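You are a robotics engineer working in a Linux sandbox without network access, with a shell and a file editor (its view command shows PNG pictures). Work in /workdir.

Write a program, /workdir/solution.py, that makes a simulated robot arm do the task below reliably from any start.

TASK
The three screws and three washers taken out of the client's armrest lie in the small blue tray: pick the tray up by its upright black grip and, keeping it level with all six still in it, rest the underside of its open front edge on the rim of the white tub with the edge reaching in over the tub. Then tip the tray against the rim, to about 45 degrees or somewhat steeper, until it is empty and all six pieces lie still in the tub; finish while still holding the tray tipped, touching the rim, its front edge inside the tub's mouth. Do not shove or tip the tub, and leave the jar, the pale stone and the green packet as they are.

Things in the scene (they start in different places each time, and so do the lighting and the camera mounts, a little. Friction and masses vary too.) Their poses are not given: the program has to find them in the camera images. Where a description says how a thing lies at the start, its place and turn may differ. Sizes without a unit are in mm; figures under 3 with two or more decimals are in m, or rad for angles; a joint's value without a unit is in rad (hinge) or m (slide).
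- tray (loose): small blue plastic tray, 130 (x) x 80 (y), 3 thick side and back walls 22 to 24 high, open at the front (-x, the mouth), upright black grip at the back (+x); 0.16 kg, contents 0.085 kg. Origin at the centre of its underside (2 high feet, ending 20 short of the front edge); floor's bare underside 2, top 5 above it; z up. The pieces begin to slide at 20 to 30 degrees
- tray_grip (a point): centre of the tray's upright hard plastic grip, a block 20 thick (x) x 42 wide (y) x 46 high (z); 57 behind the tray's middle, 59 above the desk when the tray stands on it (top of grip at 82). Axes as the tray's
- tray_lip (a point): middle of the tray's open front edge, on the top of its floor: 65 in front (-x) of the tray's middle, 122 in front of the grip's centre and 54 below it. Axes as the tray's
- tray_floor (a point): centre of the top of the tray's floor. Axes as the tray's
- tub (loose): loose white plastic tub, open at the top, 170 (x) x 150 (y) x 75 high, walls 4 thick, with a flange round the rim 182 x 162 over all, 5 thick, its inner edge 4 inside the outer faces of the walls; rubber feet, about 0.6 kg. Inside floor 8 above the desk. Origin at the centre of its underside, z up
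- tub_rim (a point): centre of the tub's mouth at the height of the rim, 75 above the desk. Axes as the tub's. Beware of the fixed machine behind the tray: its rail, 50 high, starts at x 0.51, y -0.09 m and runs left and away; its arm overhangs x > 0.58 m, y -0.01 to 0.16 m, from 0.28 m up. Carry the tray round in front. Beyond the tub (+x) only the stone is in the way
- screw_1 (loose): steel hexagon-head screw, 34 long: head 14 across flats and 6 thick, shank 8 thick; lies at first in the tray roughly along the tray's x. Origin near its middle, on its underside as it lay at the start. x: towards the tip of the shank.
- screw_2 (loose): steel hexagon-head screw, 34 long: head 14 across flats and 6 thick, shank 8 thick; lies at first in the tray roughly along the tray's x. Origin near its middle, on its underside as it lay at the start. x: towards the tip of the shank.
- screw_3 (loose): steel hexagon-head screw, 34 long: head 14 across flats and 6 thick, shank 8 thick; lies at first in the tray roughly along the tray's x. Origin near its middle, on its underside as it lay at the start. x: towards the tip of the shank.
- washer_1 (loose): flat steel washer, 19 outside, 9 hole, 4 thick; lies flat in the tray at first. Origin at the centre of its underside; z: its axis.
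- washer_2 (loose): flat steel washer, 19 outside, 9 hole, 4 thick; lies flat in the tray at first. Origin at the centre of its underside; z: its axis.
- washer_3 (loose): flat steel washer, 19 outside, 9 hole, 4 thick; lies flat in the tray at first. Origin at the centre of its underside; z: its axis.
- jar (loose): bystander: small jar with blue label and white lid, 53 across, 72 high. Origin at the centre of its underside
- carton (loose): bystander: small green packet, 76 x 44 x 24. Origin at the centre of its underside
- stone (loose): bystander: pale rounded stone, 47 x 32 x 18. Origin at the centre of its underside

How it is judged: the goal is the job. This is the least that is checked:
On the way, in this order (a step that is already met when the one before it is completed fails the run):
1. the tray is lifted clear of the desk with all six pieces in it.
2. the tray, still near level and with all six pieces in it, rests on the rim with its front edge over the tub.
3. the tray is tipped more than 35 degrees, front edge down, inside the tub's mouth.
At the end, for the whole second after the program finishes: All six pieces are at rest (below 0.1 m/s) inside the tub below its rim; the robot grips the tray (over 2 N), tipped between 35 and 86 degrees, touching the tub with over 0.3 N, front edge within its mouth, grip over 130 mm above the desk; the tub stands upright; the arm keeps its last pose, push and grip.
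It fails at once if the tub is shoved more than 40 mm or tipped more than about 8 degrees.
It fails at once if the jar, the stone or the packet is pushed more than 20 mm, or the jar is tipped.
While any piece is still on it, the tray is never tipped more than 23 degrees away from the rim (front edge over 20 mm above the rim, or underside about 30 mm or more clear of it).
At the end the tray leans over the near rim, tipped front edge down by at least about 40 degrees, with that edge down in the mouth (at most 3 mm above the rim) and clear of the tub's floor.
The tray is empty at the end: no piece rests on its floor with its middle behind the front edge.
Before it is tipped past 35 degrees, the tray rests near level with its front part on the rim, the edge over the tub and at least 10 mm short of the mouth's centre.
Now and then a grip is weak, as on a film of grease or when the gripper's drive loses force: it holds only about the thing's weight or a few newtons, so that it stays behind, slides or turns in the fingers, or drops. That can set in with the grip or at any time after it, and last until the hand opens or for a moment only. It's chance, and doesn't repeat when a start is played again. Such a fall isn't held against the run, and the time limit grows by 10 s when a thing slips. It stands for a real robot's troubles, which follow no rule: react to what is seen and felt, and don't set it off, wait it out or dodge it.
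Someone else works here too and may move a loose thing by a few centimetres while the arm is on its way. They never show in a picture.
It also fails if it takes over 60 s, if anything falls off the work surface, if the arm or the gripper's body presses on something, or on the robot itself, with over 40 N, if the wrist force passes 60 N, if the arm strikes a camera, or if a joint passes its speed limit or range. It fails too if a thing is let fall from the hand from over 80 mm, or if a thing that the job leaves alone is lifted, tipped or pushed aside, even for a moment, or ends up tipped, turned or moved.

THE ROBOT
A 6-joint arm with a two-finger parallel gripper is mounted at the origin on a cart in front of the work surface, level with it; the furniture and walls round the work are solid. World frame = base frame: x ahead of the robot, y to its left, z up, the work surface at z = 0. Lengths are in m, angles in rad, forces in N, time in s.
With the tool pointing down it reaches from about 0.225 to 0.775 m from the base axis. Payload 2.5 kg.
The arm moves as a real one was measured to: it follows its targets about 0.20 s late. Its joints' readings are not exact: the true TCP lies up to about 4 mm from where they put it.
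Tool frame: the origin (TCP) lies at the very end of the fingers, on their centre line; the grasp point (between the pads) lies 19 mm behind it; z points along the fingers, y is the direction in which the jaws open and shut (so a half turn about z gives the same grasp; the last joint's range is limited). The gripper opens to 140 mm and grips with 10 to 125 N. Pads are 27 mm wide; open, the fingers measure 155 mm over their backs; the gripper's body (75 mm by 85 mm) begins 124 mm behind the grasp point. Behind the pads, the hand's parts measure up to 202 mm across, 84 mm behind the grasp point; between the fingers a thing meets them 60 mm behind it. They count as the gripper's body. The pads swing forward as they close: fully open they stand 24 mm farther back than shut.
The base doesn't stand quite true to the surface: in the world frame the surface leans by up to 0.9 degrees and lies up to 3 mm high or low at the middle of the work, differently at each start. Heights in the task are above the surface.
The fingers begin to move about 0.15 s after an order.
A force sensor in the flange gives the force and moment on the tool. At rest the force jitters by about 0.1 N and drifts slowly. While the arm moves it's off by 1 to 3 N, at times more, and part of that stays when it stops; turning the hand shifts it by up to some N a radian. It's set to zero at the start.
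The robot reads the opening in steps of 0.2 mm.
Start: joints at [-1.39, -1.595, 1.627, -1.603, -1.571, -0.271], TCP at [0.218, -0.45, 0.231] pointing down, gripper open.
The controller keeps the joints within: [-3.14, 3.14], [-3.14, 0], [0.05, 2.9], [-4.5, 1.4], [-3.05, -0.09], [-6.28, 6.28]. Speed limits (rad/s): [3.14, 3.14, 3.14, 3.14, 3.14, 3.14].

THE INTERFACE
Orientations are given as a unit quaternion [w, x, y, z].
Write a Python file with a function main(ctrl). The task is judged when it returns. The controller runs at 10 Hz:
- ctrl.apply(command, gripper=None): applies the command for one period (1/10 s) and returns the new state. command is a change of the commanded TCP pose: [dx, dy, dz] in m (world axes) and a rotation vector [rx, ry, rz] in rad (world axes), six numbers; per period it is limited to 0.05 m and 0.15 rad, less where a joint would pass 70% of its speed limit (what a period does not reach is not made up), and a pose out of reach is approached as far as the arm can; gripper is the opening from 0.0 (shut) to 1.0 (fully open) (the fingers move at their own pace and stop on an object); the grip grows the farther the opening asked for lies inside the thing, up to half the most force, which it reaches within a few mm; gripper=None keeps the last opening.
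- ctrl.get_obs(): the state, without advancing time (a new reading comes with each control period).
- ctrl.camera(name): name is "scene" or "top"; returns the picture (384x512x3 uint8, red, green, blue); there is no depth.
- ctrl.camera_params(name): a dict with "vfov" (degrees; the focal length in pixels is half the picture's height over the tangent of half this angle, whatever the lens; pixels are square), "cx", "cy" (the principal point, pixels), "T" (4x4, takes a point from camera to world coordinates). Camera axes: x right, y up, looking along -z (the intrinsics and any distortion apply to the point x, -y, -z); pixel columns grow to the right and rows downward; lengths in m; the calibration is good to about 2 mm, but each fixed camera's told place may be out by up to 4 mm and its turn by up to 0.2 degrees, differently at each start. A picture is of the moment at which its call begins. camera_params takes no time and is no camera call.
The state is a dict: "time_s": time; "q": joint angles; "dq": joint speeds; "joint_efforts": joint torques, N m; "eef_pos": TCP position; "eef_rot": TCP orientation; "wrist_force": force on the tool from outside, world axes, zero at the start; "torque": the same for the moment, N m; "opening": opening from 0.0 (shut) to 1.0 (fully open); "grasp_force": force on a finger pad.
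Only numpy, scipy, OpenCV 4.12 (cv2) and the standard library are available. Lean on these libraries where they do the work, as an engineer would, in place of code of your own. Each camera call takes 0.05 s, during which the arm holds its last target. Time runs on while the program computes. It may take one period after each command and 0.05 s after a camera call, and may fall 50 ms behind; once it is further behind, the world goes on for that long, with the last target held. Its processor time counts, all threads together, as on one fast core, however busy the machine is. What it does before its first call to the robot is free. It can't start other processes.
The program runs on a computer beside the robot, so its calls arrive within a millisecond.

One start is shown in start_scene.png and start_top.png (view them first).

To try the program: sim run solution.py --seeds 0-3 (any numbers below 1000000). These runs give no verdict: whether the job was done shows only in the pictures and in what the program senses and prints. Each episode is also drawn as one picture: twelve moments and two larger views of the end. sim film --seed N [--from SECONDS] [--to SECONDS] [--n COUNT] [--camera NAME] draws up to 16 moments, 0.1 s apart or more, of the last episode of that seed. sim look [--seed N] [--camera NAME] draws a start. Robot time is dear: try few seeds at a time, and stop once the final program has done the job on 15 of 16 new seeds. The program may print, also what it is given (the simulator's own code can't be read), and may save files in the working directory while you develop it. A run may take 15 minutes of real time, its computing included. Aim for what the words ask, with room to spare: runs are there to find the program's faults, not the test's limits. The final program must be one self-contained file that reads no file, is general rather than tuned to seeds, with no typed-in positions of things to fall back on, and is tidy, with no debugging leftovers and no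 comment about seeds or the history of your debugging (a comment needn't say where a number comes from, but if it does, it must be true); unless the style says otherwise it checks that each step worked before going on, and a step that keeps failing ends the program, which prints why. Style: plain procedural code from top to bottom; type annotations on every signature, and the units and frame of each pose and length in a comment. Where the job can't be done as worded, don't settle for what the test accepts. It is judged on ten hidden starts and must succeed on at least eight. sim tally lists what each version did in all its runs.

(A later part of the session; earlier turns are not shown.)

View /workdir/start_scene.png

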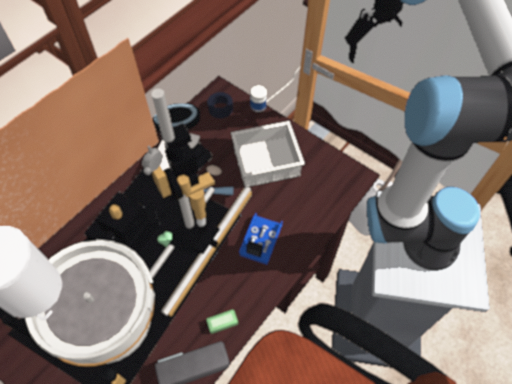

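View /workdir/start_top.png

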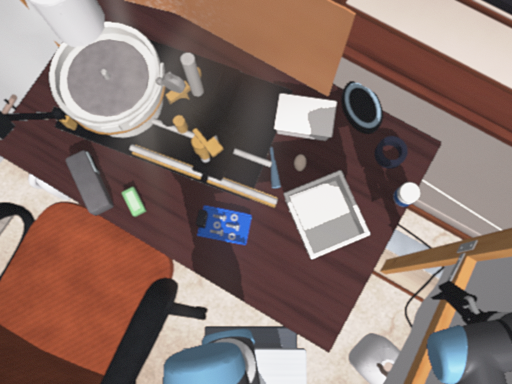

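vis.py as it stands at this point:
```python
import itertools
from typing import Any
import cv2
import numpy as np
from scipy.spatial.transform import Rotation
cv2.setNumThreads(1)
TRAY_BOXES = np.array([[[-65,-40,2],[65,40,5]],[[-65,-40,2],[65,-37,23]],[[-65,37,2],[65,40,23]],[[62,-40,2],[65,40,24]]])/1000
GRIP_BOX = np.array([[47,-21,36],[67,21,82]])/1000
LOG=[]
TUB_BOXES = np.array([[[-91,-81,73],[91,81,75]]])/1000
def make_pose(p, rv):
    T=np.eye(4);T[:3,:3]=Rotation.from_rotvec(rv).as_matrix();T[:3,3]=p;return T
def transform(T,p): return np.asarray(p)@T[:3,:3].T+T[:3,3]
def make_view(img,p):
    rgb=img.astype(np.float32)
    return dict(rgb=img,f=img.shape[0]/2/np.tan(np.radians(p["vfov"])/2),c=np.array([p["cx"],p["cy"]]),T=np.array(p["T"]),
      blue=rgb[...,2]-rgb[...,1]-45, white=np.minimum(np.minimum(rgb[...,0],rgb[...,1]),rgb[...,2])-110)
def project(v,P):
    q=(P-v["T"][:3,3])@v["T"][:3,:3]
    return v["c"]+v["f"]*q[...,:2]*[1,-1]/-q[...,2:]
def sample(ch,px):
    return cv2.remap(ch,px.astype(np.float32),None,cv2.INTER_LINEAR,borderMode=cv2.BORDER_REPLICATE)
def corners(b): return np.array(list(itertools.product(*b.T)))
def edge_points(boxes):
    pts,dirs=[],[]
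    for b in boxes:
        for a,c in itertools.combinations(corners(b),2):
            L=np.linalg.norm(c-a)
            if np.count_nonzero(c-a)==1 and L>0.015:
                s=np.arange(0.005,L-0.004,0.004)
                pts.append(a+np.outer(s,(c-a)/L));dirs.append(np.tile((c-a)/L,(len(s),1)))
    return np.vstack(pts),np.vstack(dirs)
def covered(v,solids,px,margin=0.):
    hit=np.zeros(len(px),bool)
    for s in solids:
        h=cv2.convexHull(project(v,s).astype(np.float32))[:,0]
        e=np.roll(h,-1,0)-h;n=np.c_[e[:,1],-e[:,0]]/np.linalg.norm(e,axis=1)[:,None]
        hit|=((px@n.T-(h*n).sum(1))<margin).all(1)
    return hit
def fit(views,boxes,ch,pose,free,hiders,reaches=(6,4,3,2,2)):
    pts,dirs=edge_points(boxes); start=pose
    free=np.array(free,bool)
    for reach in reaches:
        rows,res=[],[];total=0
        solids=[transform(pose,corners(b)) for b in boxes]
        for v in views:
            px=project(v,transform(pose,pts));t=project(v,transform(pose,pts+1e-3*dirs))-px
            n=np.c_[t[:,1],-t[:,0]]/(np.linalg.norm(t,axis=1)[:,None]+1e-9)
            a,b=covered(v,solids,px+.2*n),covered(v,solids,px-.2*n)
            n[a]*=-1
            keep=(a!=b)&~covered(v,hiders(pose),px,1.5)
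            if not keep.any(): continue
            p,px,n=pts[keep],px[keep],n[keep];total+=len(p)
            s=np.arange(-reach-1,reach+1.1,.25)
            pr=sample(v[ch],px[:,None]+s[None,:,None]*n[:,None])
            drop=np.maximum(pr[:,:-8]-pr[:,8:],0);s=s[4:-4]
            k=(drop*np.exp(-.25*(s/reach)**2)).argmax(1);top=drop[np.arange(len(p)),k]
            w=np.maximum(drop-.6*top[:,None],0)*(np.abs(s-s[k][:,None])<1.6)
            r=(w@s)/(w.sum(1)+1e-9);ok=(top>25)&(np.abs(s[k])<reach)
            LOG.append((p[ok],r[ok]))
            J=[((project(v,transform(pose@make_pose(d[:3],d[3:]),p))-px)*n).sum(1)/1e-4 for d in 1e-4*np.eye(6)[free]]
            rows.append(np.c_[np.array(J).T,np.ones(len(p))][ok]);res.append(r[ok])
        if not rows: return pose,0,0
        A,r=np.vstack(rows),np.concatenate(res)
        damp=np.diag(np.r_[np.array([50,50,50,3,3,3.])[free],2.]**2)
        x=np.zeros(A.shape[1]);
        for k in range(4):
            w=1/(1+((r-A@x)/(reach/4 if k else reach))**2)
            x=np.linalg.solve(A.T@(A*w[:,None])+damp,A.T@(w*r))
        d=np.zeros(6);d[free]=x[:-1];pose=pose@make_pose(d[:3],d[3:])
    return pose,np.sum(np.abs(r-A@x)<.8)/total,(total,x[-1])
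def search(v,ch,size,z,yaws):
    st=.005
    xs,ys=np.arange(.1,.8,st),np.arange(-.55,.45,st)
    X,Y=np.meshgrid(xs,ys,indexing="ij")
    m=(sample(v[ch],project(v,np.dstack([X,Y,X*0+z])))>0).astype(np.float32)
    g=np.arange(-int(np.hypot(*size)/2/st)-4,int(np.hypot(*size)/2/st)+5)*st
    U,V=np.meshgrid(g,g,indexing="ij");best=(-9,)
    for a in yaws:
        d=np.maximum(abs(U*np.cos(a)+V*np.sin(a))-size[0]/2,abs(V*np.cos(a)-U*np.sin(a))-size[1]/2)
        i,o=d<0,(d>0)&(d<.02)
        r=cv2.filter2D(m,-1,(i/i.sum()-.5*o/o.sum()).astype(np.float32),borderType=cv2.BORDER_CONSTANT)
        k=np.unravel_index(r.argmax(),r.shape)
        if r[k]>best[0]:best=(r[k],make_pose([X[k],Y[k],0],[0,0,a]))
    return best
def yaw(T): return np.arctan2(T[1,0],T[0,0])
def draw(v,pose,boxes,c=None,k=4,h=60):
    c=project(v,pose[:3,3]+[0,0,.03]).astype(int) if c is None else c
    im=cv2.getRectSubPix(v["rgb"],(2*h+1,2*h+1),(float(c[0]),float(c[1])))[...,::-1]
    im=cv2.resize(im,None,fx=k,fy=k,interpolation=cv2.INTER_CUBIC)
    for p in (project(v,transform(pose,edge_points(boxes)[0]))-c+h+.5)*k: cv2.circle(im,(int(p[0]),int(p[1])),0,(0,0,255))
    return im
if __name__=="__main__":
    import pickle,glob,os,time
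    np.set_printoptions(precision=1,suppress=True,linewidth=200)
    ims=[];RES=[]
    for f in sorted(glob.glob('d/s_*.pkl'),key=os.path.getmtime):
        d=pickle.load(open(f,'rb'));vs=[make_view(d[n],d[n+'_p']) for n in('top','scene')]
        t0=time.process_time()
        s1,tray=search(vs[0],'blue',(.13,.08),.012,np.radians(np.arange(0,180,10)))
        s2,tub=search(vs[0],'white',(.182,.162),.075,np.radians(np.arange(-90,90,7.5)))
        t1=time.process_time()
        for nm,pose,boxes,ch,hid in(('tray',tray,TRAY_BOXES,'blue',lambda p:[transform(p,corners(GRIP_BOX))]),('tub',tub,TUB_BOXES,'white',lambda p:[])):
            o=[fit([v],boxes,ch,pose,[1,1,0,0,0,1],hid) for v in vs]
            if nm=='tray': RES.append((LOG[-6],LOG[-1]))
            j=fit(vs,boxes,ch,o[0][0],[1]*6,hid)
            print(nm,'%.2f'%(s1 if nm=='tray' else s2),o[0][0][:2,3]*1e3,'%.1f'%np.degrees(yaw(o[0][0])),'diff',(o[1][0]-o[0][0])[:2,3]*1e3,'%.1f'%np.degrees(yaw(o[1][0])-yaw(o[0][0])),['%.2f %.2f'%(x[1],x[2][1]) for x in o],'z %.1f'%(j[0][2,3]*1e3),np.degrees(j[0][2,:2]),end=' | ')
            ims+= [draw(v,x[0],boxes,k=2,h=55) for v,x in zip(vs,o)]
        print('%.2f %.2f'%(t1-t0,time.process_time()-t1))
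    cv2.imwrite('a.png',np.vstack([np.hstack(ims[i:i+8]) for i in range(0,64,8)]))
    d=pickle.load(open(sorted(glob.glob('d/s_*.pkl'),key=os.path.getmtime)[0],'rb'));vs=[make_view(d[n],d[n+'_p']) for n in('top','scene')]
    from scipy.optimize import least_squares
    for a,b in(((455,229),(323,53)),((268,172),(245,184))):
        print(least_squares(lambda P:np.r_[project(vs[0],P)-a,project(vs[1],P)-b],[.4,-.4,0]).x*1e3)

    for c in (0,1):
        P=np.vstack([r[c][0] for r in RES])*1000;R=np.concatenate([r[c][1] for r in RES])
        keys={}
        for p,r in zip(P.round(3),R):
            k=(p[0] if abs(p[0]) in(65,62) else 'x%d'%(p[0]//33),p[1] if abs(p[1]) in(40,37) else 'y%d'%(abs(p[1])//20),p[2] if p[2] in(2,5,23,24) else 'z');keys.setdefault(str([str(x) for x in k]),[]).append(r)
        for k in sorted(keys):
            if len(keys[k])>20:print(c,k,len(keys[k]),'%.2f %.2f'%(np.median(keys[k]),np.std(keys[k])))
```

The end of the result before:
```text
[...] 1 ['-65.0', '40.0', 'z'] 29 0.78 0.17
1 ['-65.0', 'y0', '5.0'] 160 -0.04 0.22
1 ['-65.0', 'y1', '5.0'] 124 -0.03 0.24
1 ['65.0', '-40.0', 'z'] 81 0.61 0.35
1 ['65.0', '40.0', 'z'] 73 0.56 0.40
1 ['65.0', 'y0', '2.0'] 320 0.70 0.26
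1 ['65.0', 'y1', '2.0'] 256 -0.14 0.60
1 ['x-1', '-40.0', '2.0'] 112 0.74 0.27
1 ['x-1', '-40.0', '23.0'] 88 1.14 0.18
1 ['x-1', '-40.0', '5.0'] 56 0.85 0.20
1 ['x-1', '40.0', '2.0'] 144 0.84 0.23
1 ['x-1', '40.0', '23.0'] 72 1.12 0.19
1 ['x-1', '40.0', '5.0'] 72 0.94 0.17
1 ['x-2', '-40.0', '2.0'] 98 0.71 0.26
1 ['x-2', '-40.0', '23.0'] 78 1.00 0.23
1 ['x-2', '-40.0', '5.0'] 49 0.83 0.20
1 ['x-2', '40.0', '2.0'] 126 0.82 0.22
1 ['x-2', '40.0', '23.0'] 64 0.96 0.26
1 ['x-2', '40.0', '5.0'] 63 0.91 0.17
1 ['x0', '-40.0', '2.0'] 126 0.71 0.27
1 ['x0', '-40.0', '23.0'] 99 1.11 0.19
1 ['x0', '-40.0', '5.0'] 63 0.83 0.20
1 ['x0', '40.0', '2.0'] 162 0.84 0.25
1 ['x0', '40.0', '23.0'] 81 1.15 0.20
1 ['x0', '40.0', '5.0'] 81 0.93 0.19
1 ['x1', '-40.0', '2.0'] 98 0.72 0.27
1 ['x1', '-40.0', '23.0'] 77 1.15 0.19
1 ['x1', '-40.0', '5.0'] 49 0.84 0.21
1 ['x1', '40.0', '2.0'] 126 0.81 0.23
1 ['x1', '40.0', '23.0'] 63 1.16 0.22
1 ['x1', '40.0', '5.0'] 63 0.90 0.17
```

```bash
cd /workdir; python3 - <<'E'
import pickle,glob,os,numpy as np
from vis import *
np.set_printoptions(linewidth=200)
fs=sorted(glob.glob('d/s_*.pkl'),key=os.path.getmtime)
d=pickle.load(open(fs[0],'rb'))
print(d['top'][218,232:246].T);print(d['top'][196:238,222].T)
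print(d['top'][222:234,300:345:44].transpose(1,2,0))
print(d['scene'][212:222,282].T,d['scene'][252:266,266].T,d['scene'][252:266,276].T,sep='\n')
E
sed 's/rgb=img.astype(np.float32)/rgb=(img.astype(np.float32)\/255)**2.2*255/' vis.py | sed 's/-45,/,/; s/-110)/)/; s/\[...,ch\]//' | sed 's/))>0).astype/))>40).astype/; s/top>25/top>12/' > vis2.py; OMP_NUM_THREADS=1 python3 vis2.py | cut -c1-190
python3 -c "
import cv2,numpy as np,pickle,glob,os
fs=sorted(glob.glob('d/s_*.pkl'),key=os.path.getmtime)
ims=[]
for f in [fs[i] for i in (0,6,8,13)]:
    d=pickle.load(open(f,'rb'))
    for n in ('top','scene'):
        im=d[n].astype(int); s=im[...,2]-im[...,1]
        m=(s>60).astype('u1');k,l,st,c=cv2.connectedComponentsWithStats(m);i=1+st[1:,4].argmax()
        u,v=c[i].astype(int);ims.append(cv2.resize(d[n][v-32:v+32,u-32:u+32,::-1],None,fx=7,fy=7,interpolation=cv2.INTER_CUBIC))
cv2.imwrite('a.png',np.vstack([np.hstack(ims[i:i+4]) for i in range(0,8,4)]))"
```

View /workdir/a.png

```text
[[ 59  60  61  60  60  67  77  82  82  83  83  85  82  82]
 [135 135 137 137 133 106  65  46  50  51  55  53  52  51]
 [234 235 235 237 237 194 101  44  46  47  50  50  49  47]]
[[ 81  82  83  84  83  81  67  55  44  88 163 186 129  79 116 181 189 107  52  51  64 115 175 167  97  54  94 161 192 165 150 176 193 155  82  51  53  50  49  63  81  84]
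 [ 53  50  50  54  50  60  96 124 103 106 169 189 146 132 156 193 191 128 126 133 131 141 175 166 117 127 146 176 193 173 168 189 196 166 134 128 127 100  52  37  51  52]
 [ 50  49  49  49  45  83 169 232 199 151 176 188 189 230 232 217 191 189 229 236 233 206 178 159 169 234 236 217 199 192 215 217 200 206 228 233 233 185  88  31  45  47]]
[[[244 243 244 243 243 244 243 243 243 243 244 244]
  [244 244 244 244 244 244 244 244 244 244 244 244]
  [236 236 237 236 237 237 237 237 237 237 237 237]]

 [[ 79  76  77  77  75  79  80  79  78  79  78  77]
  [ 51  49  51  49  47  51  49  50  49  51  49  48]
  [ 48  47  49  45  46  45  46  45  47  50  49  46]]]
[[ 83  84  81  78  68  63  61  59  63 107]
 [ 50  50  53  77 109 131 134 134 132 152]
 [ 46  44  63 130 206 238 240 239 239 239]]
[[ 65  61  51  33  28  40  52  65  80  84  80  79  77  76]
 [136 130 109  76  53  42  36  40  48  53  48  48  48  47]
 [241 238 206 142  98  70  45  35  44  47  44  44  46  45]]
[[ 34  31  29  26  27  27  33  36  45  46  45  47  53  72]
 [ 34  36  45  57  61  57  54  38  33  30  27  28  33  44]
 [ 35  50  82 108 116 110  97  70  42  27  26  27  32  40]]
tray 0.83 [453.  66.] 87.8 diff [ 4.9 -4.5] -0.5 ['0.97 0.33', '0.84 0.60'] z -33.9 [33.7 -3.8] | tub 0.89 [ 404.2 -161.5] 19.6 diff [ 6.4 -1. ] 0.2 ['1.00 -0.07', '1.00 -0.06'] z -15.8 [-1.
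tray 0.71 [457.3 133.8] 121.5 diff [-11.1  -3.3] -0.0 ['0.98 0.33', '0.88 0.08'] z 32.8 [1.4 7.6] | tub 0.94 [ 568.4 -243.2] -7.1 diff [-9.2  2. ] 0.1 ['1.00 0.19', '1.00 0.02'] z -1.6 [-0.2
tray 0.70 [454.8  23.3] 71.4 diff [-3.8  3.8] -0.2 ['0.99 0.47', '0.90 0.06'] z -10.8 [ 3. -4.] | tub 0.89 [ 421.6 -242.8] -12.7 diff [-2.8 10.7] 0.2 ['1.00 0.09', '1.00 -0.06'] z -17.3 [-1.
tray 0.80 [468.2 162.6] 72.6 diff [3.5 1.5] -0.1 ['0.96 0.46', '0.87 0.15'] z 0.1 [6.1 5.3] | tub 0.92 [ 453.6 -213.8] 17.0 diff [3.2 4. ] -0.1 ['1.00 0.11', '1.00 0.02'] z -8.6 [1.  0.4] | 
tray 0.79 [446.8 170.9] 72.4 diff [ 3.3 -4.9] 0.0 ['0.98 0.61', '0.74 0.40'] z 11.8 [ 9.4 -2.4] | tub 0.87 [ 543.3 -261.2] -19.9 diff [6.2 0.7] 0.2 ['1.00 -0.06', '1.00 -0.00'] z -4.2 [-1.3 
tray 0.79 [463.1 170.5] 98.5 diff [ 1.7 -5.6] 0.5 ['0.98 0.32', '0.85 0.62'] z 8.9 [ 6.  -3.4] | tub 0.87 [ 447.2 -253.8] -13.1 diff [ 4.5 -6.1] 0.6 ['1.00 0.07', '1.00 0.18'] z 8.6 [-1.2 -0
tray 0.81 [457.5  90.3] 94.7 diff [ 2.4 -4.2] -0.5 ['0.98 0.38', '0.87 0.70'] z 4.7 [ 6.4 -0.2] | tub 0.94 [ 409.8 -160.1] 7.4 diff [ 2.5 -0.9] 0.0 ['1.00 0.13', '1.00 0.25'] z 0.4 [-0.4  0.
tray 0.79 [442.8 107.3] 119.5 diff [-5.2 -2.7] -0.2 ['1.00 0.39', '0.79 0.19'] z 18.6 [-1.7  3.8] | tub 0.89 [ 556.7 -254. ] -2.9 diff [-4.7  3.3] -0.2 ['1.00 0.13', '1.00 -0.01'] z -5.1 [-0
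tray 0.80 [459.8  63.2] 85.2 diff [ 5.4 -1.7] -0.2 ['0.98 0.35', '0.79 0.36'] z 6.1 [8.5 1.5] | tub 0.92 [ 438.9 -162. ] 2.5 diff [ 6.  -0.1] 0.1 ['1.00 0.13', '1.00 0.05'] z -0.0 [-0.1  0.6
tray 0.75 [484.6 133.3] 116.5 diff [-8.1  0.7] -0.0 ['0.98 0.16', '0.83 0.24'] z 21.0 [-0.2 -3.2] | tub 0.85 [ 510.5 -272. ] 7.4 diff [-6.5  3.8] 0.1 ['1.00 0.09', '1.00 0.12'] z -7.3 [-0.6 
tray 0.82 [452.3 149.8] 106.6 diff [-1.4 -2.3] -0.3 ['0.97 0.34', '0.81 0.44'] z 5.9 [ 4.7 -2. ] | tub 0.97 [ 525.5 -216.6] 1.5 diff [-0.1  1.3] 0.1 ['1.00 0.13', '1.00 0.00'] z -2.1 [-0.4  
tray 0.73 [459.3 141.9] 80.7 diff [ 1.5 -0.1] -0.1 ['0.99 0.32', '0.94 0.26'] z -0.7 [ 3.9 -1.8] | tub 0.78 [ 218.6 -357.6] 60.2 diff [-6.5 -7.6] 6.8 ['0.60 -0.19', '0.18 0.01'] z 42.4 [12.9
tray 0.80 [468.8  64.7] 84.5 diff [-0.7 -7.2] 0.2 ['0.98 0.37', '0.78 0.46'] z 14.6 [ 8.6 -1.2] | tub 0.83 [ 381.8 -228.7] -10.2 diff [ 0.6 -5.1] 0.0 ['1.00 0.10', '1.00 0.23'] z 7.9 [ 0.7 -
tray 0.78 [439.7 189.1] 60.1 diff [-4.  -3.4] -0.0 ['0.95 0.74', '0.92 0.17'] z 3.8 [ 5.3 -0.7] | tub 0.93 [ 404.6 -208.3] -19.9 diff [-4.  -0.2] 0.2 ['1.00 0.14', '1.00 0.16'] z 1.9 [-0.3  
tray 0.76 [484.2 199.3] 126.7 diff [ 1.9 -2.5] -0.5 ['1.00 0.03', '0.93 0.14'] z 1.8 [ 0.2 -3.7] | tub 0.91 [ 483.4 -230.1] 6.8 diff [ 3.5 -0.7] -0.0 ['1.00 0.21', '1.00 0.13'] z 0.3 [0.6 0.
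tray 0.82 [455.7 164. ] 91.7 diff [-1.4 -4.9] -0.0 ['0.98 0.35', '0.85 0.75'] z 11.5 [ 8.9 -0.3] | tub 0.91 [ 390.7 -198.2] -32.9 diff [-1.2  4. ] -0.2 ['1.00 -0.06', '1.00 -0.25'] z -6.0 [-
[ 406.  -544.8  101.1]
[577.1 -84.7   2.9]
0 ['-65.0', '-37.0', 'z'] 23 -0.11 0.27
0 ['-65.0', '-40.0', 'z'] 48 -0.64 0.39
0 ['-65.0', '37.0', 'z'] 22 0.27 0.23
0 ['-65.0', '40.0', 'z'] 30 0.15 0.64
0 ['-65.0', 'y0', '2.0'] 160 0.33 0.16
0 ['-65.0', 'y0', '5.0'] 160 0.41 0.19
0 ['-65.0', 'y1', '2.0'] 128 0.32 0.19
0 ['-65.0', 'y1', '5.0'] 128 0.37 0.21
0 ['65.0', '40.0', 'z'] 110 0.31 0.24
0 ['65.0', 'y1', '24.0'] 60 0.02 0.43
0 ['x-1', '-40.0', '23.0'] 128 0.45 0.19
0 ['x-1', '40.0', '2.0'] 240 0.37 0.17
0 ['x-1', '40.0', '5.0'] 112 0.49 0.14
0 ['x-2', '-40.0', '23.0'] 112 0.26 0.30
0 ['x-2', '40.0', '2.0'] 210 0.30 0.29
0 ['x-2', '40.0', '5.0'] 98 0.45 0.28
0 ['x0', '-40.0', '23.0'] 144 0.48 0.18
0 ['x0', '40.0', '2.0'] 270 0.33 0.19
0 ['x0', '40.0', '5.0'] 126 0.46 0.15
0 ['x1', '-40.0', '23.0'] 109 0.50 0.17
0 ['x1', '40.0', '2.0'] 210 0.36 0.17
0 ['x1', '40.0', '5.0'] 98 0.47 0.13
1 ['-65.0', '-37.0', 'z'] 33 0.36 0.33
1 ['-65.0', '-40.0', 'z'] 21 0.53 0.28
1 ['-65.0', '37.0', 'z'] 27 0.40 0.30
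1 ['-65.0', '40.0', 'z'] 27 0.52 0.22
1 ['-65.0', 'y0', '5.0'] 160 -0.76 0.28
1 ['-65.0', 'y1', '5.0'] 124 -0.75 0.31
1 ['65.0', '-40.0', 'z'] 81 0.04 0.56
1 ['65.0', '40.0', 'z'] 73 -0.01 0.53
1 ['65.0', 'y0', '2.0'] 288 0.29 0.41
1 ['65.0', 'y1', '2.0'] 242 -1.17 0.58
1 ['x-1', '-40.0', '2.0'] 112 0.33 0.29
1 ['x-1', '-40.0', '23.0'] 88 0.60 0.22
1 ['x-1', '-40.0', '5.0'] 56 0.44 0.23
1 ['x-1', '40.0', '2.0'] 144 0.39 0.25
1 ['x-1', '40.0', '23.0'] 72 0.59 0.23
1 ['x-1', '40.0', '5.0'] 72 0.49 0.19
1 ['x-2', '-40.0', '2.0'] 98 0.28 0.28
1 ['x-2', '-40.0', '23.0'] 77 0.50 0.22
1 ['x-2', '-40.0', '5.0'] 49 0.37 0.22
1 ['x-2', '40.0', '2.0'] 126 0.34 0.24
1 ['x-2', '40.0', '23.0'] 64 0.58 0.29
1 ['x-2', '40.0', '5.0'] 63 0.39 0.20
1 ['x0', '-40.0', '2.0'] 126 0.23 0.28
1 ['x0', '-40.0', '23.0'] 99 0.58 0.19
1 ['x0', '-40.0', '5.0'] 63 0.34 0.22
1 ['x0', '40.0', '2.0'] 162 0.38 0.27
1 ['x0', '40.0', '23.0'] 81 0.63 0.23
1 ['x0', '40.0', '5.0'] 81 0.46 0.22
1 ['x1', '-40.0', '2.0'] 98 0.27 0.28
1 ['x1', '-40.0', '23.0'] 77 0.66 0.23
1 ['x1', '-40.0', '5.0'] 49 0.39 0.23
1 ['x1', '40.0', '2.0'] 126 0.34 0.26
1 ['x1', '40.0', '23.0'] 63 0.68 0.26
1 ['x1', '40.0', '5.0'] 63 0.42 0.19
```

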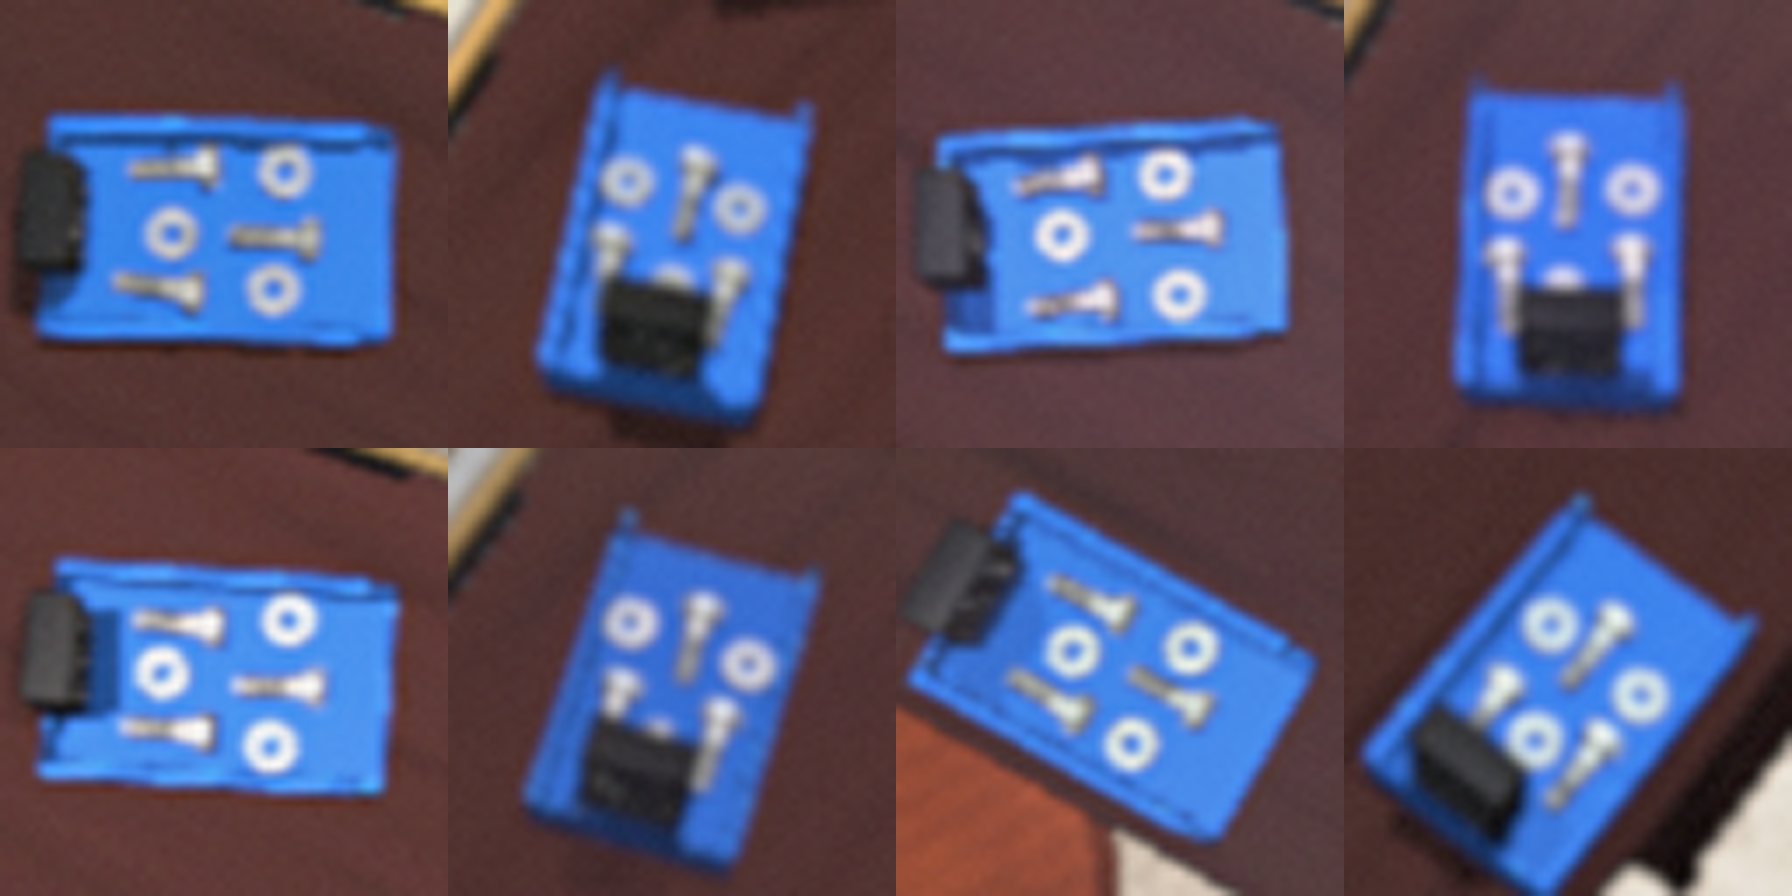

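```bash
cd /workdir; cat > solution.py <<'E'
"""Pour the screws and washers from the blue tray into the white tub.

Units are m, rad, N and s. A pose is a 4x4 matrix that takes points from the
named thing's frame to the world (robot base) frame, unless a comment says
otherwise. A box is its lowest and highest corner in its thing's frame.
"""
import itertools
from typing import Any, Callable

import cv2
import numpy as np
from scipy.spatial.transform import Rotation

Array = np.ndarray
View = dict[str, Any]   # one picture with its calibration
Arm = dict[str, Any]    # the controller and the commanded TCP pose

PERIOD = 0.1  # s

# Tray frame, m: floor, side walls and back wall; then the grip.
TRAY_BOXES = np.array([[[-65, -40, 2], [65, 40, 5]], [[-65, -40, 2], [65, -37, 23]],
                       [[-65, 37, 2], [65, 40, 23]], [[62, -40, 2], [65, 40, 24]]]) / 1000
GRIP_BOX = np.array([[47, -21, 36], [67, 21, 82]]) / 1000
LIP_UNDERSIDE = np.array([-0.065, 0.0, 0.002])
# Tub frame, m: the top of the flange, and the middle of the near rim's inner edge.
RIM_BOXES = np.array([[[-91, -81, 73], [91, 81, 75]]]) / 1000
RIM_EDGE = np.array([-0.081, 0.0, 0.075])
# Tool frame, m: the fingers, their links and the gripper's body, as they hide things.
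HAND_BOXES = np.array([[[-16, -45, -70], [16, 45, 0]], [[-25, -70, -150], [25, 70, -70]],
                       [[-45, -45, -400], [45, 45, -140]]]) / 1000
# Pose of the TCP in the tray frame, m: pointing down, jaws across the grip's thickness.
GRASP = np.array([[0, 1, 0, 0.057], [1, 0, 0, 0], [0, 0, -1, 0.040], [0, 0, 0, 1]])

OVERHANG = 0.015  # m, how far the front edge reaches in over the rim's inner edge
REST_TILT = np.radians(3)
POUR_TILT = np.radians(52)


def make_pose(position: Any, rotation: Any = (0, 0, 0)) -> Array:
    """Pose from a position (m) and a rotation vector (rad)."""
    pose = np.eye(4)
    pose[:3, :3] = Rotation.from_rotvec(rotation).as_matrix()
    pose[:3, 3] = position
    return pose


def transform(pose: Array, points: Array) -> Array:
    return points @ pose[:3, :3].T + pose[:3, 3]


def difference(start: Array, end: Array) -> Array:
    turn = Rotation.from_matrix(end[:3, :3] @ start[:3, :3].T).as_rotvec()
    return np.r_[end[:3, 3] - start[:3, 3], turn]


def displaced(pose: Array, change: Array) -> Array:
    moved = make_pose(pose[:3, 3] + change[:3], change[3:])
    moved[:3, :3] = moved[:3, :3] @ pose[:3, :3]
    return moved


def raised(pose: Array, height: float) -> Array:
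    return make_pose([0, 0, height]) @ pose


def corners(box: Array) -> Array:
    return np.array(list(itertools.product(*box.T)))


def take_view(ctrl: Any, name: str) -> View:
    picture, lens = ctrl.camera(name), ctrl.camera_params(name)
    light = cv2.LUT(picture, ((np.arange(256) / 255) ** 2.2).astype(np.float32))
    red, green, blue = cv2.split(light)
    return {"focal": picture.shape[0] / 2 / np.tan(np.radians(lens["vfov"]) / 2),
            "centre": np.array([lens["cx"], lens["cy"]]), "pose": np.array(lens["T"]),
            "blue": np.maximum(blue - 1.5 * np.maximum(red, green), 0),
            "white": np.minimum(np.minimum(red, green), blue), "picture": picture}


def project(view: View, points: Array) -> Array:
    local = (points - view["pose"][:3, 3]) @ view["pose"][:3, :3]
    return view["centre"] + view["focal"] * local[..., :2] * [1, -1] / -local[..., 2:]


def sample(image: Array, pixels: Array) -> Array:
    return cv2.remap(image, pixels.astype(np.float32), None, cv2.INTER_LINEAR)


def covered(view: View, solids: list[Array], pixels: Array, margin: float = 0.0) -> Array:
    hit = np.zeros(len(pixels), bool)
    for solid in solids:
        hull = cv2.convexHull(project(view, solid).astype(np.float32))[:, 0]
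        sides = np.roll(hull, -1, 0) - hull
        normals = sides[:, ::-1] * [1, -1] / np.linalg.norm(sides, axis=1)[:, None]
        hit |= (pixels @ normals.T - (hull * normals).sum(1) < margin).all(1)
    return hit


def edge_points(boxes: Array) -> tuple[Array, Array]:
    points, directions = [], []
    for box in boxes:
        for first, second in itertools.combinations(corners(box), 2):
            length = np.linalg.norm(second - first)
            if np.count_nonzero(second - first) == 1 and length > 0.015:
                along = np.arange(0.005, length - 0.004, 0.004)
                direction = (second - first) / length
                points.append(first + np.outer(along, direction))
                directions.append(np.tile(direction, (len(along), 1)))
    return np.vstack(points), np.vstack(directions)


def find_edges(view: View, colour: str, pixels: Array, normals: Array, reach: float) -> Array:
    steps = np.arange(-reach - 1, reach + 1.1, 0.25)
    profile = sample(view[colour], pixels[:, None] + steps[:, None] * normals[:, None])
    inner, outer, steps = profile[:, :-8], profile[:, 8:], steps[4:-4]
    drop = np.maximum(inner - outer, 0)
    score = drop * np.exp(-0.25 * (steps / reach) ** 2)
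    if colour == "blue":
        score = score * (outer < 0.25 * inner)
    best = score.argmax(1)
    peak = drop[np.arange(len(pixels)), best]
    weight = np.maximum(drop - 0.6 * peak[:, None], 0) * (abs(steps - steps[best, None]) < 1.1)
    offset = weight @ steps / (weight.sum(1) + 1e-9)
    return np.where((score.max(1) > 0.03) & (abs(steps[best]) < reach), offset, np.nan)


def fit_outline(views: list[View], colour: str, boxes: Array, pose: Array, hiders: list[Array],
                free: tuple[int, ...] = (0, 1, 5), reaches: tuple[int, ...] = (6, 4, 2, 2)) -> tuple[Array, int]:
    points, directions = edge_points(boxes)
    nudges = [make_pose(d[:3], d[3:]) for d in 1e-4 * np.eye(6)[list(free)]]
    damping = np.diag(np.r_[np.array([100, 100, 100, 5, 5, 5])[list(free)], 4] ** 2)
    for reach in reaches:
        solids = [transform(pose, corners(box)) for box in boxes]
        own = [transform(pose, corners(GRIP_BOX))] if colour == "blue" else []
        rows, offsets = [], []
        for view in views:
            pixels = project(view, transform(pose, points))
            tangents = project(view, transform(pose, points + 1e-3 * directions)) - pixels
            normals = tangents[:, ::-1] * [1, -1] / (np.linalg.norm(tangents, axis=1)[:, None] + 1e-9)
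            ahead, behind = (covered(view, solids, pixels + s * normals) for s in (0.2, -0.2))
            normals[ahead] *= -1
            offset = find_edges(view, colour, pixels, normals, reach)
            keep = (ahead != behind) & np.isfinite(offset) & ~covered(view, hiders + own, pixels, 1.5)
            slopes = [((project(view, transform(pose @ nudge, points)) - pixels) * normals).sum(1) / 1e-4
                      for nudge in nudges]
            rows.append(np.column_stack(slopes + [np.ones(len(points))])[keep])
            offsets.append(offset[keep])
        jacobian, offset = np.vstack(rows), np.concatenate(offsets)
        step = np.zeros(len(free) + 1)
        for scale in reach * np.array([1, 0.5, 0.25, 0.25]):
            weighted = jacobian.T / (1 + ((offset - jacobian @ step) / scale) ** 2)
            step = np.linalg.solve(weighted @ jacobian + damping, weighted @ offset)
        change = np.zeros(6)
        change[list(free)] = step[:-1]
        pose = pose @ make_pose(change[:3], change[3:])
    return pose, int((abs(offset - jacobian @ step) < 0.8).sum())


def find_rectangle(view: View, colour: str, level: float, size: Array, height: float, yaws: Array) -> tuple[Array, float]:
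    cell = 0.005
    x, y = np.meshgrid(np.arange(0.1, 0.8, cell), np.arange(-0.55, 0.45, cell), indexing="ij")
    plan = sample(view[colour], project(view, np.dstack([x, y, np.full_like(x, height)])))
    plan = (plan > level).astype(np.float32)
    half = int(np.hypot(*size) / 2 / cell) + 4
    u, v = np.mgrid[-half:half + 1, -half:half + 1] * cell
    best_pose, best_score = np.eye(4), -np.inf
    for yaw in yaws:
        outside = np.maximum(abs(u * np.cos(yaw) + v * np.sin(yaw)) - size[0] / 2,
                             abs(v * np.cos(yaw) - u * np.sin(yaw)) - size[1] / 2)
        body, surround = outside < 0, (outside > 0) & (outside < 0.02)
        kernel = body / body.sum() - surround / surround.sum()
        scores = cv2.filter2D(plan, -1, kernel.astype(np.float32), borderType=cv2.BORDER_REPLICATE)
        at = scores.argmax()
        if scores.flat[at] > best_score:
            best_pose, best_score = make_pose([x.flat[at], y.flat[at], 0], [0, 0, yaw]), scores.flat[at]
    return best_pose, best_score


def tcp_pose(state: dict[str, Any]) -> Array:
    return make_pose(state["eef_pos"], Rotation.from_quat(state["eef_rot"], scalar_first=True).as_rotvec())


def command(arm: Arm, pose: Array, gripper: float | None = None) -> dict[str, Any]:
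    state = arm["ctrl"].apply(difference(arm["target"], pose), gripper)
    arm["target"] = pose
    return state


def wait(arm: Arm, periods: int, gripper: float | None = None) -> list[dict[str, Any]]:
    return [command(arm, arm["target"], gripper) for _ in range(periods)]


def move(arm: Arm, goal: Array, seconds: float, gripper: float | None = None) -> None:
    start, count = arm["target"], int(round(seconds / PERIOD))
    change = difference(start, goal)
    for share in (1 - np.cos(np.pi * np.arange(1, count + 1) / count)) / 2:
        command(arm, displaced(start, share * change), gripper)


def show(name: str, pose: Array, n: int) -> None:
    print(name, (pose[:3, 3] * 1000).round(1), np.degrees(Rotation.from_matrix(pose[:3, :3]).as_euler("ZYX")).round(1), n)


def main(ctrl: Any) -> None:
    cv2.setNumThreads(1)
    arm = {"ctrl": ctrl, "target": tcp_pose(ctrl.get_obs())}
    look = lambda: [take_view(ctrl, n) for n in ("top", "scene")]
    hand = lambda: [transform(tcp_pose(ctrl.get_obs()), corners(b)) for b in HAND_BOXES]
    views = look()
    tray, s1 = find_rectangle(views[0], "blue", 0.04, np.array([.13, .08]), 0.012, np.radians(np.arange(0, 180, 10)))
    tub, s2 = find_rectangle(views[0], "white", 0.16, np.array([.182, .162]), 0.075, np.radians(np.arange(-90, 90, 7.5)))
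    def both(name, colour, boxes, pose, hiders):
        fits = [fit_outline([v], colour, boxes, pose, hiders) for v in views]
        for f in fits: show(name, *f)
        return displaced(fits[0][0], difference(fits[0][0], fits[1][0]) / 2)
    tray = both("tray", "blue", TRAY_BOXES, tray, [])
    tub = both("tub", "white", RIM_BOXES, tub, [])
    move(arm, raised(tray @ GRASP, 0.14), 2.6, 0.43)
    move(arm, raised(tray @ GRASP, 0.07), 0.7)
    wait(arm, 2)
    views = look(); both("tray hover", "blue", TRAY_BOXES, tray, hand())
    move(arm, tray @ GRASP, 1.2)
    wait(arm, 2)
    views = look(); both("tray low", "blue", TRAY_BOXES, tray, hand())
    wait(arm, 10, 0.0)
    views = look(); both("tray gripped", "blue", TRAY_BOXES, tray, hand())
    move(arm, raised(tray @ GRASP, 0.02), 0.7)
    wait(arm, 4)
    views = look(); both("tray lifted", "blue", TRAY_BOXES, raised(tray, .02), hand())
    move(arm, raised(tray @ GRASP, 0.1), 1.0)
    pivot = LIP_UNDERSIDE + [OVERHANG, 0, 0]
    def on_rim(tilt, lift):
        return tub @ make_pose(RIM_EDGE + [0, 0, lift], [0, 0, np.pi]) @ make_pose([0, 0, 0], [0, -tilt, 0]) @ make_pose(-pivot)
    move(arm, on_rim(REST_TILT, 0.022) @ GRASP, 2.6)
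    wait(arm, 4)
    views = look()
    show("expect", on_rim(REST_TILT, 0.022), 0)
    t = both("tray over", "blue", TRAY_BOXES, on_rim(REST_TILT, 0.022), hand())
    both("tub over", "white", RIM_BOXES, tub, hand() + [transform(t, corners(b)) for b in TRAY_BOXES])
    move(arm, on_rim(REST_TILT, 0.012) @ GRASP, 0.5)
    zero = np.mean([s["wrist_force"] for s in wait(arm, 6)[3:]], 0)
    lift = 0.012
    while lift > -0.012:
        lift -= 0.0005
        s = command(arm, on_rim(REST_TILT, lift) @ GRASP)
        if s["wrist_force"][2] - zero[2] > 1.5: break
    print("contact", lift, s["time_s"])
    wait(arm, 8)
    views = look()
    for tilt in np.linspace(REST_TILT, POUR_TILT, 60):
        p = on_rim(tilt, lift)
        s = command(arm, p @ GRASP)
        f = (s["wrist_force"] - zero)[2]
        lift += np.clip((f - 3) * 0.00004, -0.0003, 0.0005)
    wait(arm, 10)
    views = look()
    print("lift", lift)
    for k in range(8):
        move(arm, raised(arm["target"], 0.0005), .1); wait(arm, 4)
    for k in range(8):
        move(arm, raised(arm["target"], -0.0005), .1); wait(arm, 4)
E
cat > dev.py <<'E'
import sys, pickle, numpy as np, time
src=open('/workdir/solution.py').read()
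G={'__name__':'solution'}; exec(compile(src,'solution.py','exec'),G)
class W:
    def __init__(s,c): s.c=c; s.log=[]; s.pics=[]
    def apply(s,cmd,gripper=None):
        o=s.c.apply(cmd,gripper); s.log.append((np.array(cmd),gripper,o)); return o
    def get_obs(s): return s.c.get_obs()
    def camera(s,n):
        o=s.c.get_obs(); im=s.c.camera(n); s.pics.append((n,im,s.c.camera_params(n),o)); return im
    def camera_params(s,n): return s.c.camera_params(n)
def main(ctrl):
    w=W(ctrl)
    try: G['main'](w)
    finally:
        name="/workdir/d/r_%d.pkl"%int(abs(np.array(ctrl.camera_params('top')["T"])[0,3])*1e7)
        print(name,ctrl.get_obs()['time_s']); pickle.dump((w.log,w.pics),open(name,'wb'))
E
cat > lg.py <<'E'
import sys,pickle,numpy as np
from scipy.spatial.transform import Rotation as R
np.set_printoptions(precision=2,suppress=True,linewidth=220,floatmode='fixed',sign=' ')
log,pics=pickle.load(open(sys.argv[1],'rb'));a,b=float(sys.argv[2]),float(sys.argv[3]);k=int(sys.argv[4]) if len(sys.argv)>4 else 1
for c,g,o in log[::k]:
    if a<=o['time_s']<=b:
        z=R.from_quat(o['eef_rot'],scalar_first=True).as_matrix()[:,2]
        print('%.2f'%o['time_s'],(o['eef_pos']*1e3),'%.1f'%np.degrees(np.arccos(-z[2])),'F',o['wrist_force'],'T',o['torque'],'op %.1f gf %.1f'%(o['opening']*140,o['grasp_force']),'dz %.2f'%(c[2]*1e3))
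E
sim run dev.py --seeds 0; python3 lg.py d/r_2980294.pkl 0 60
```

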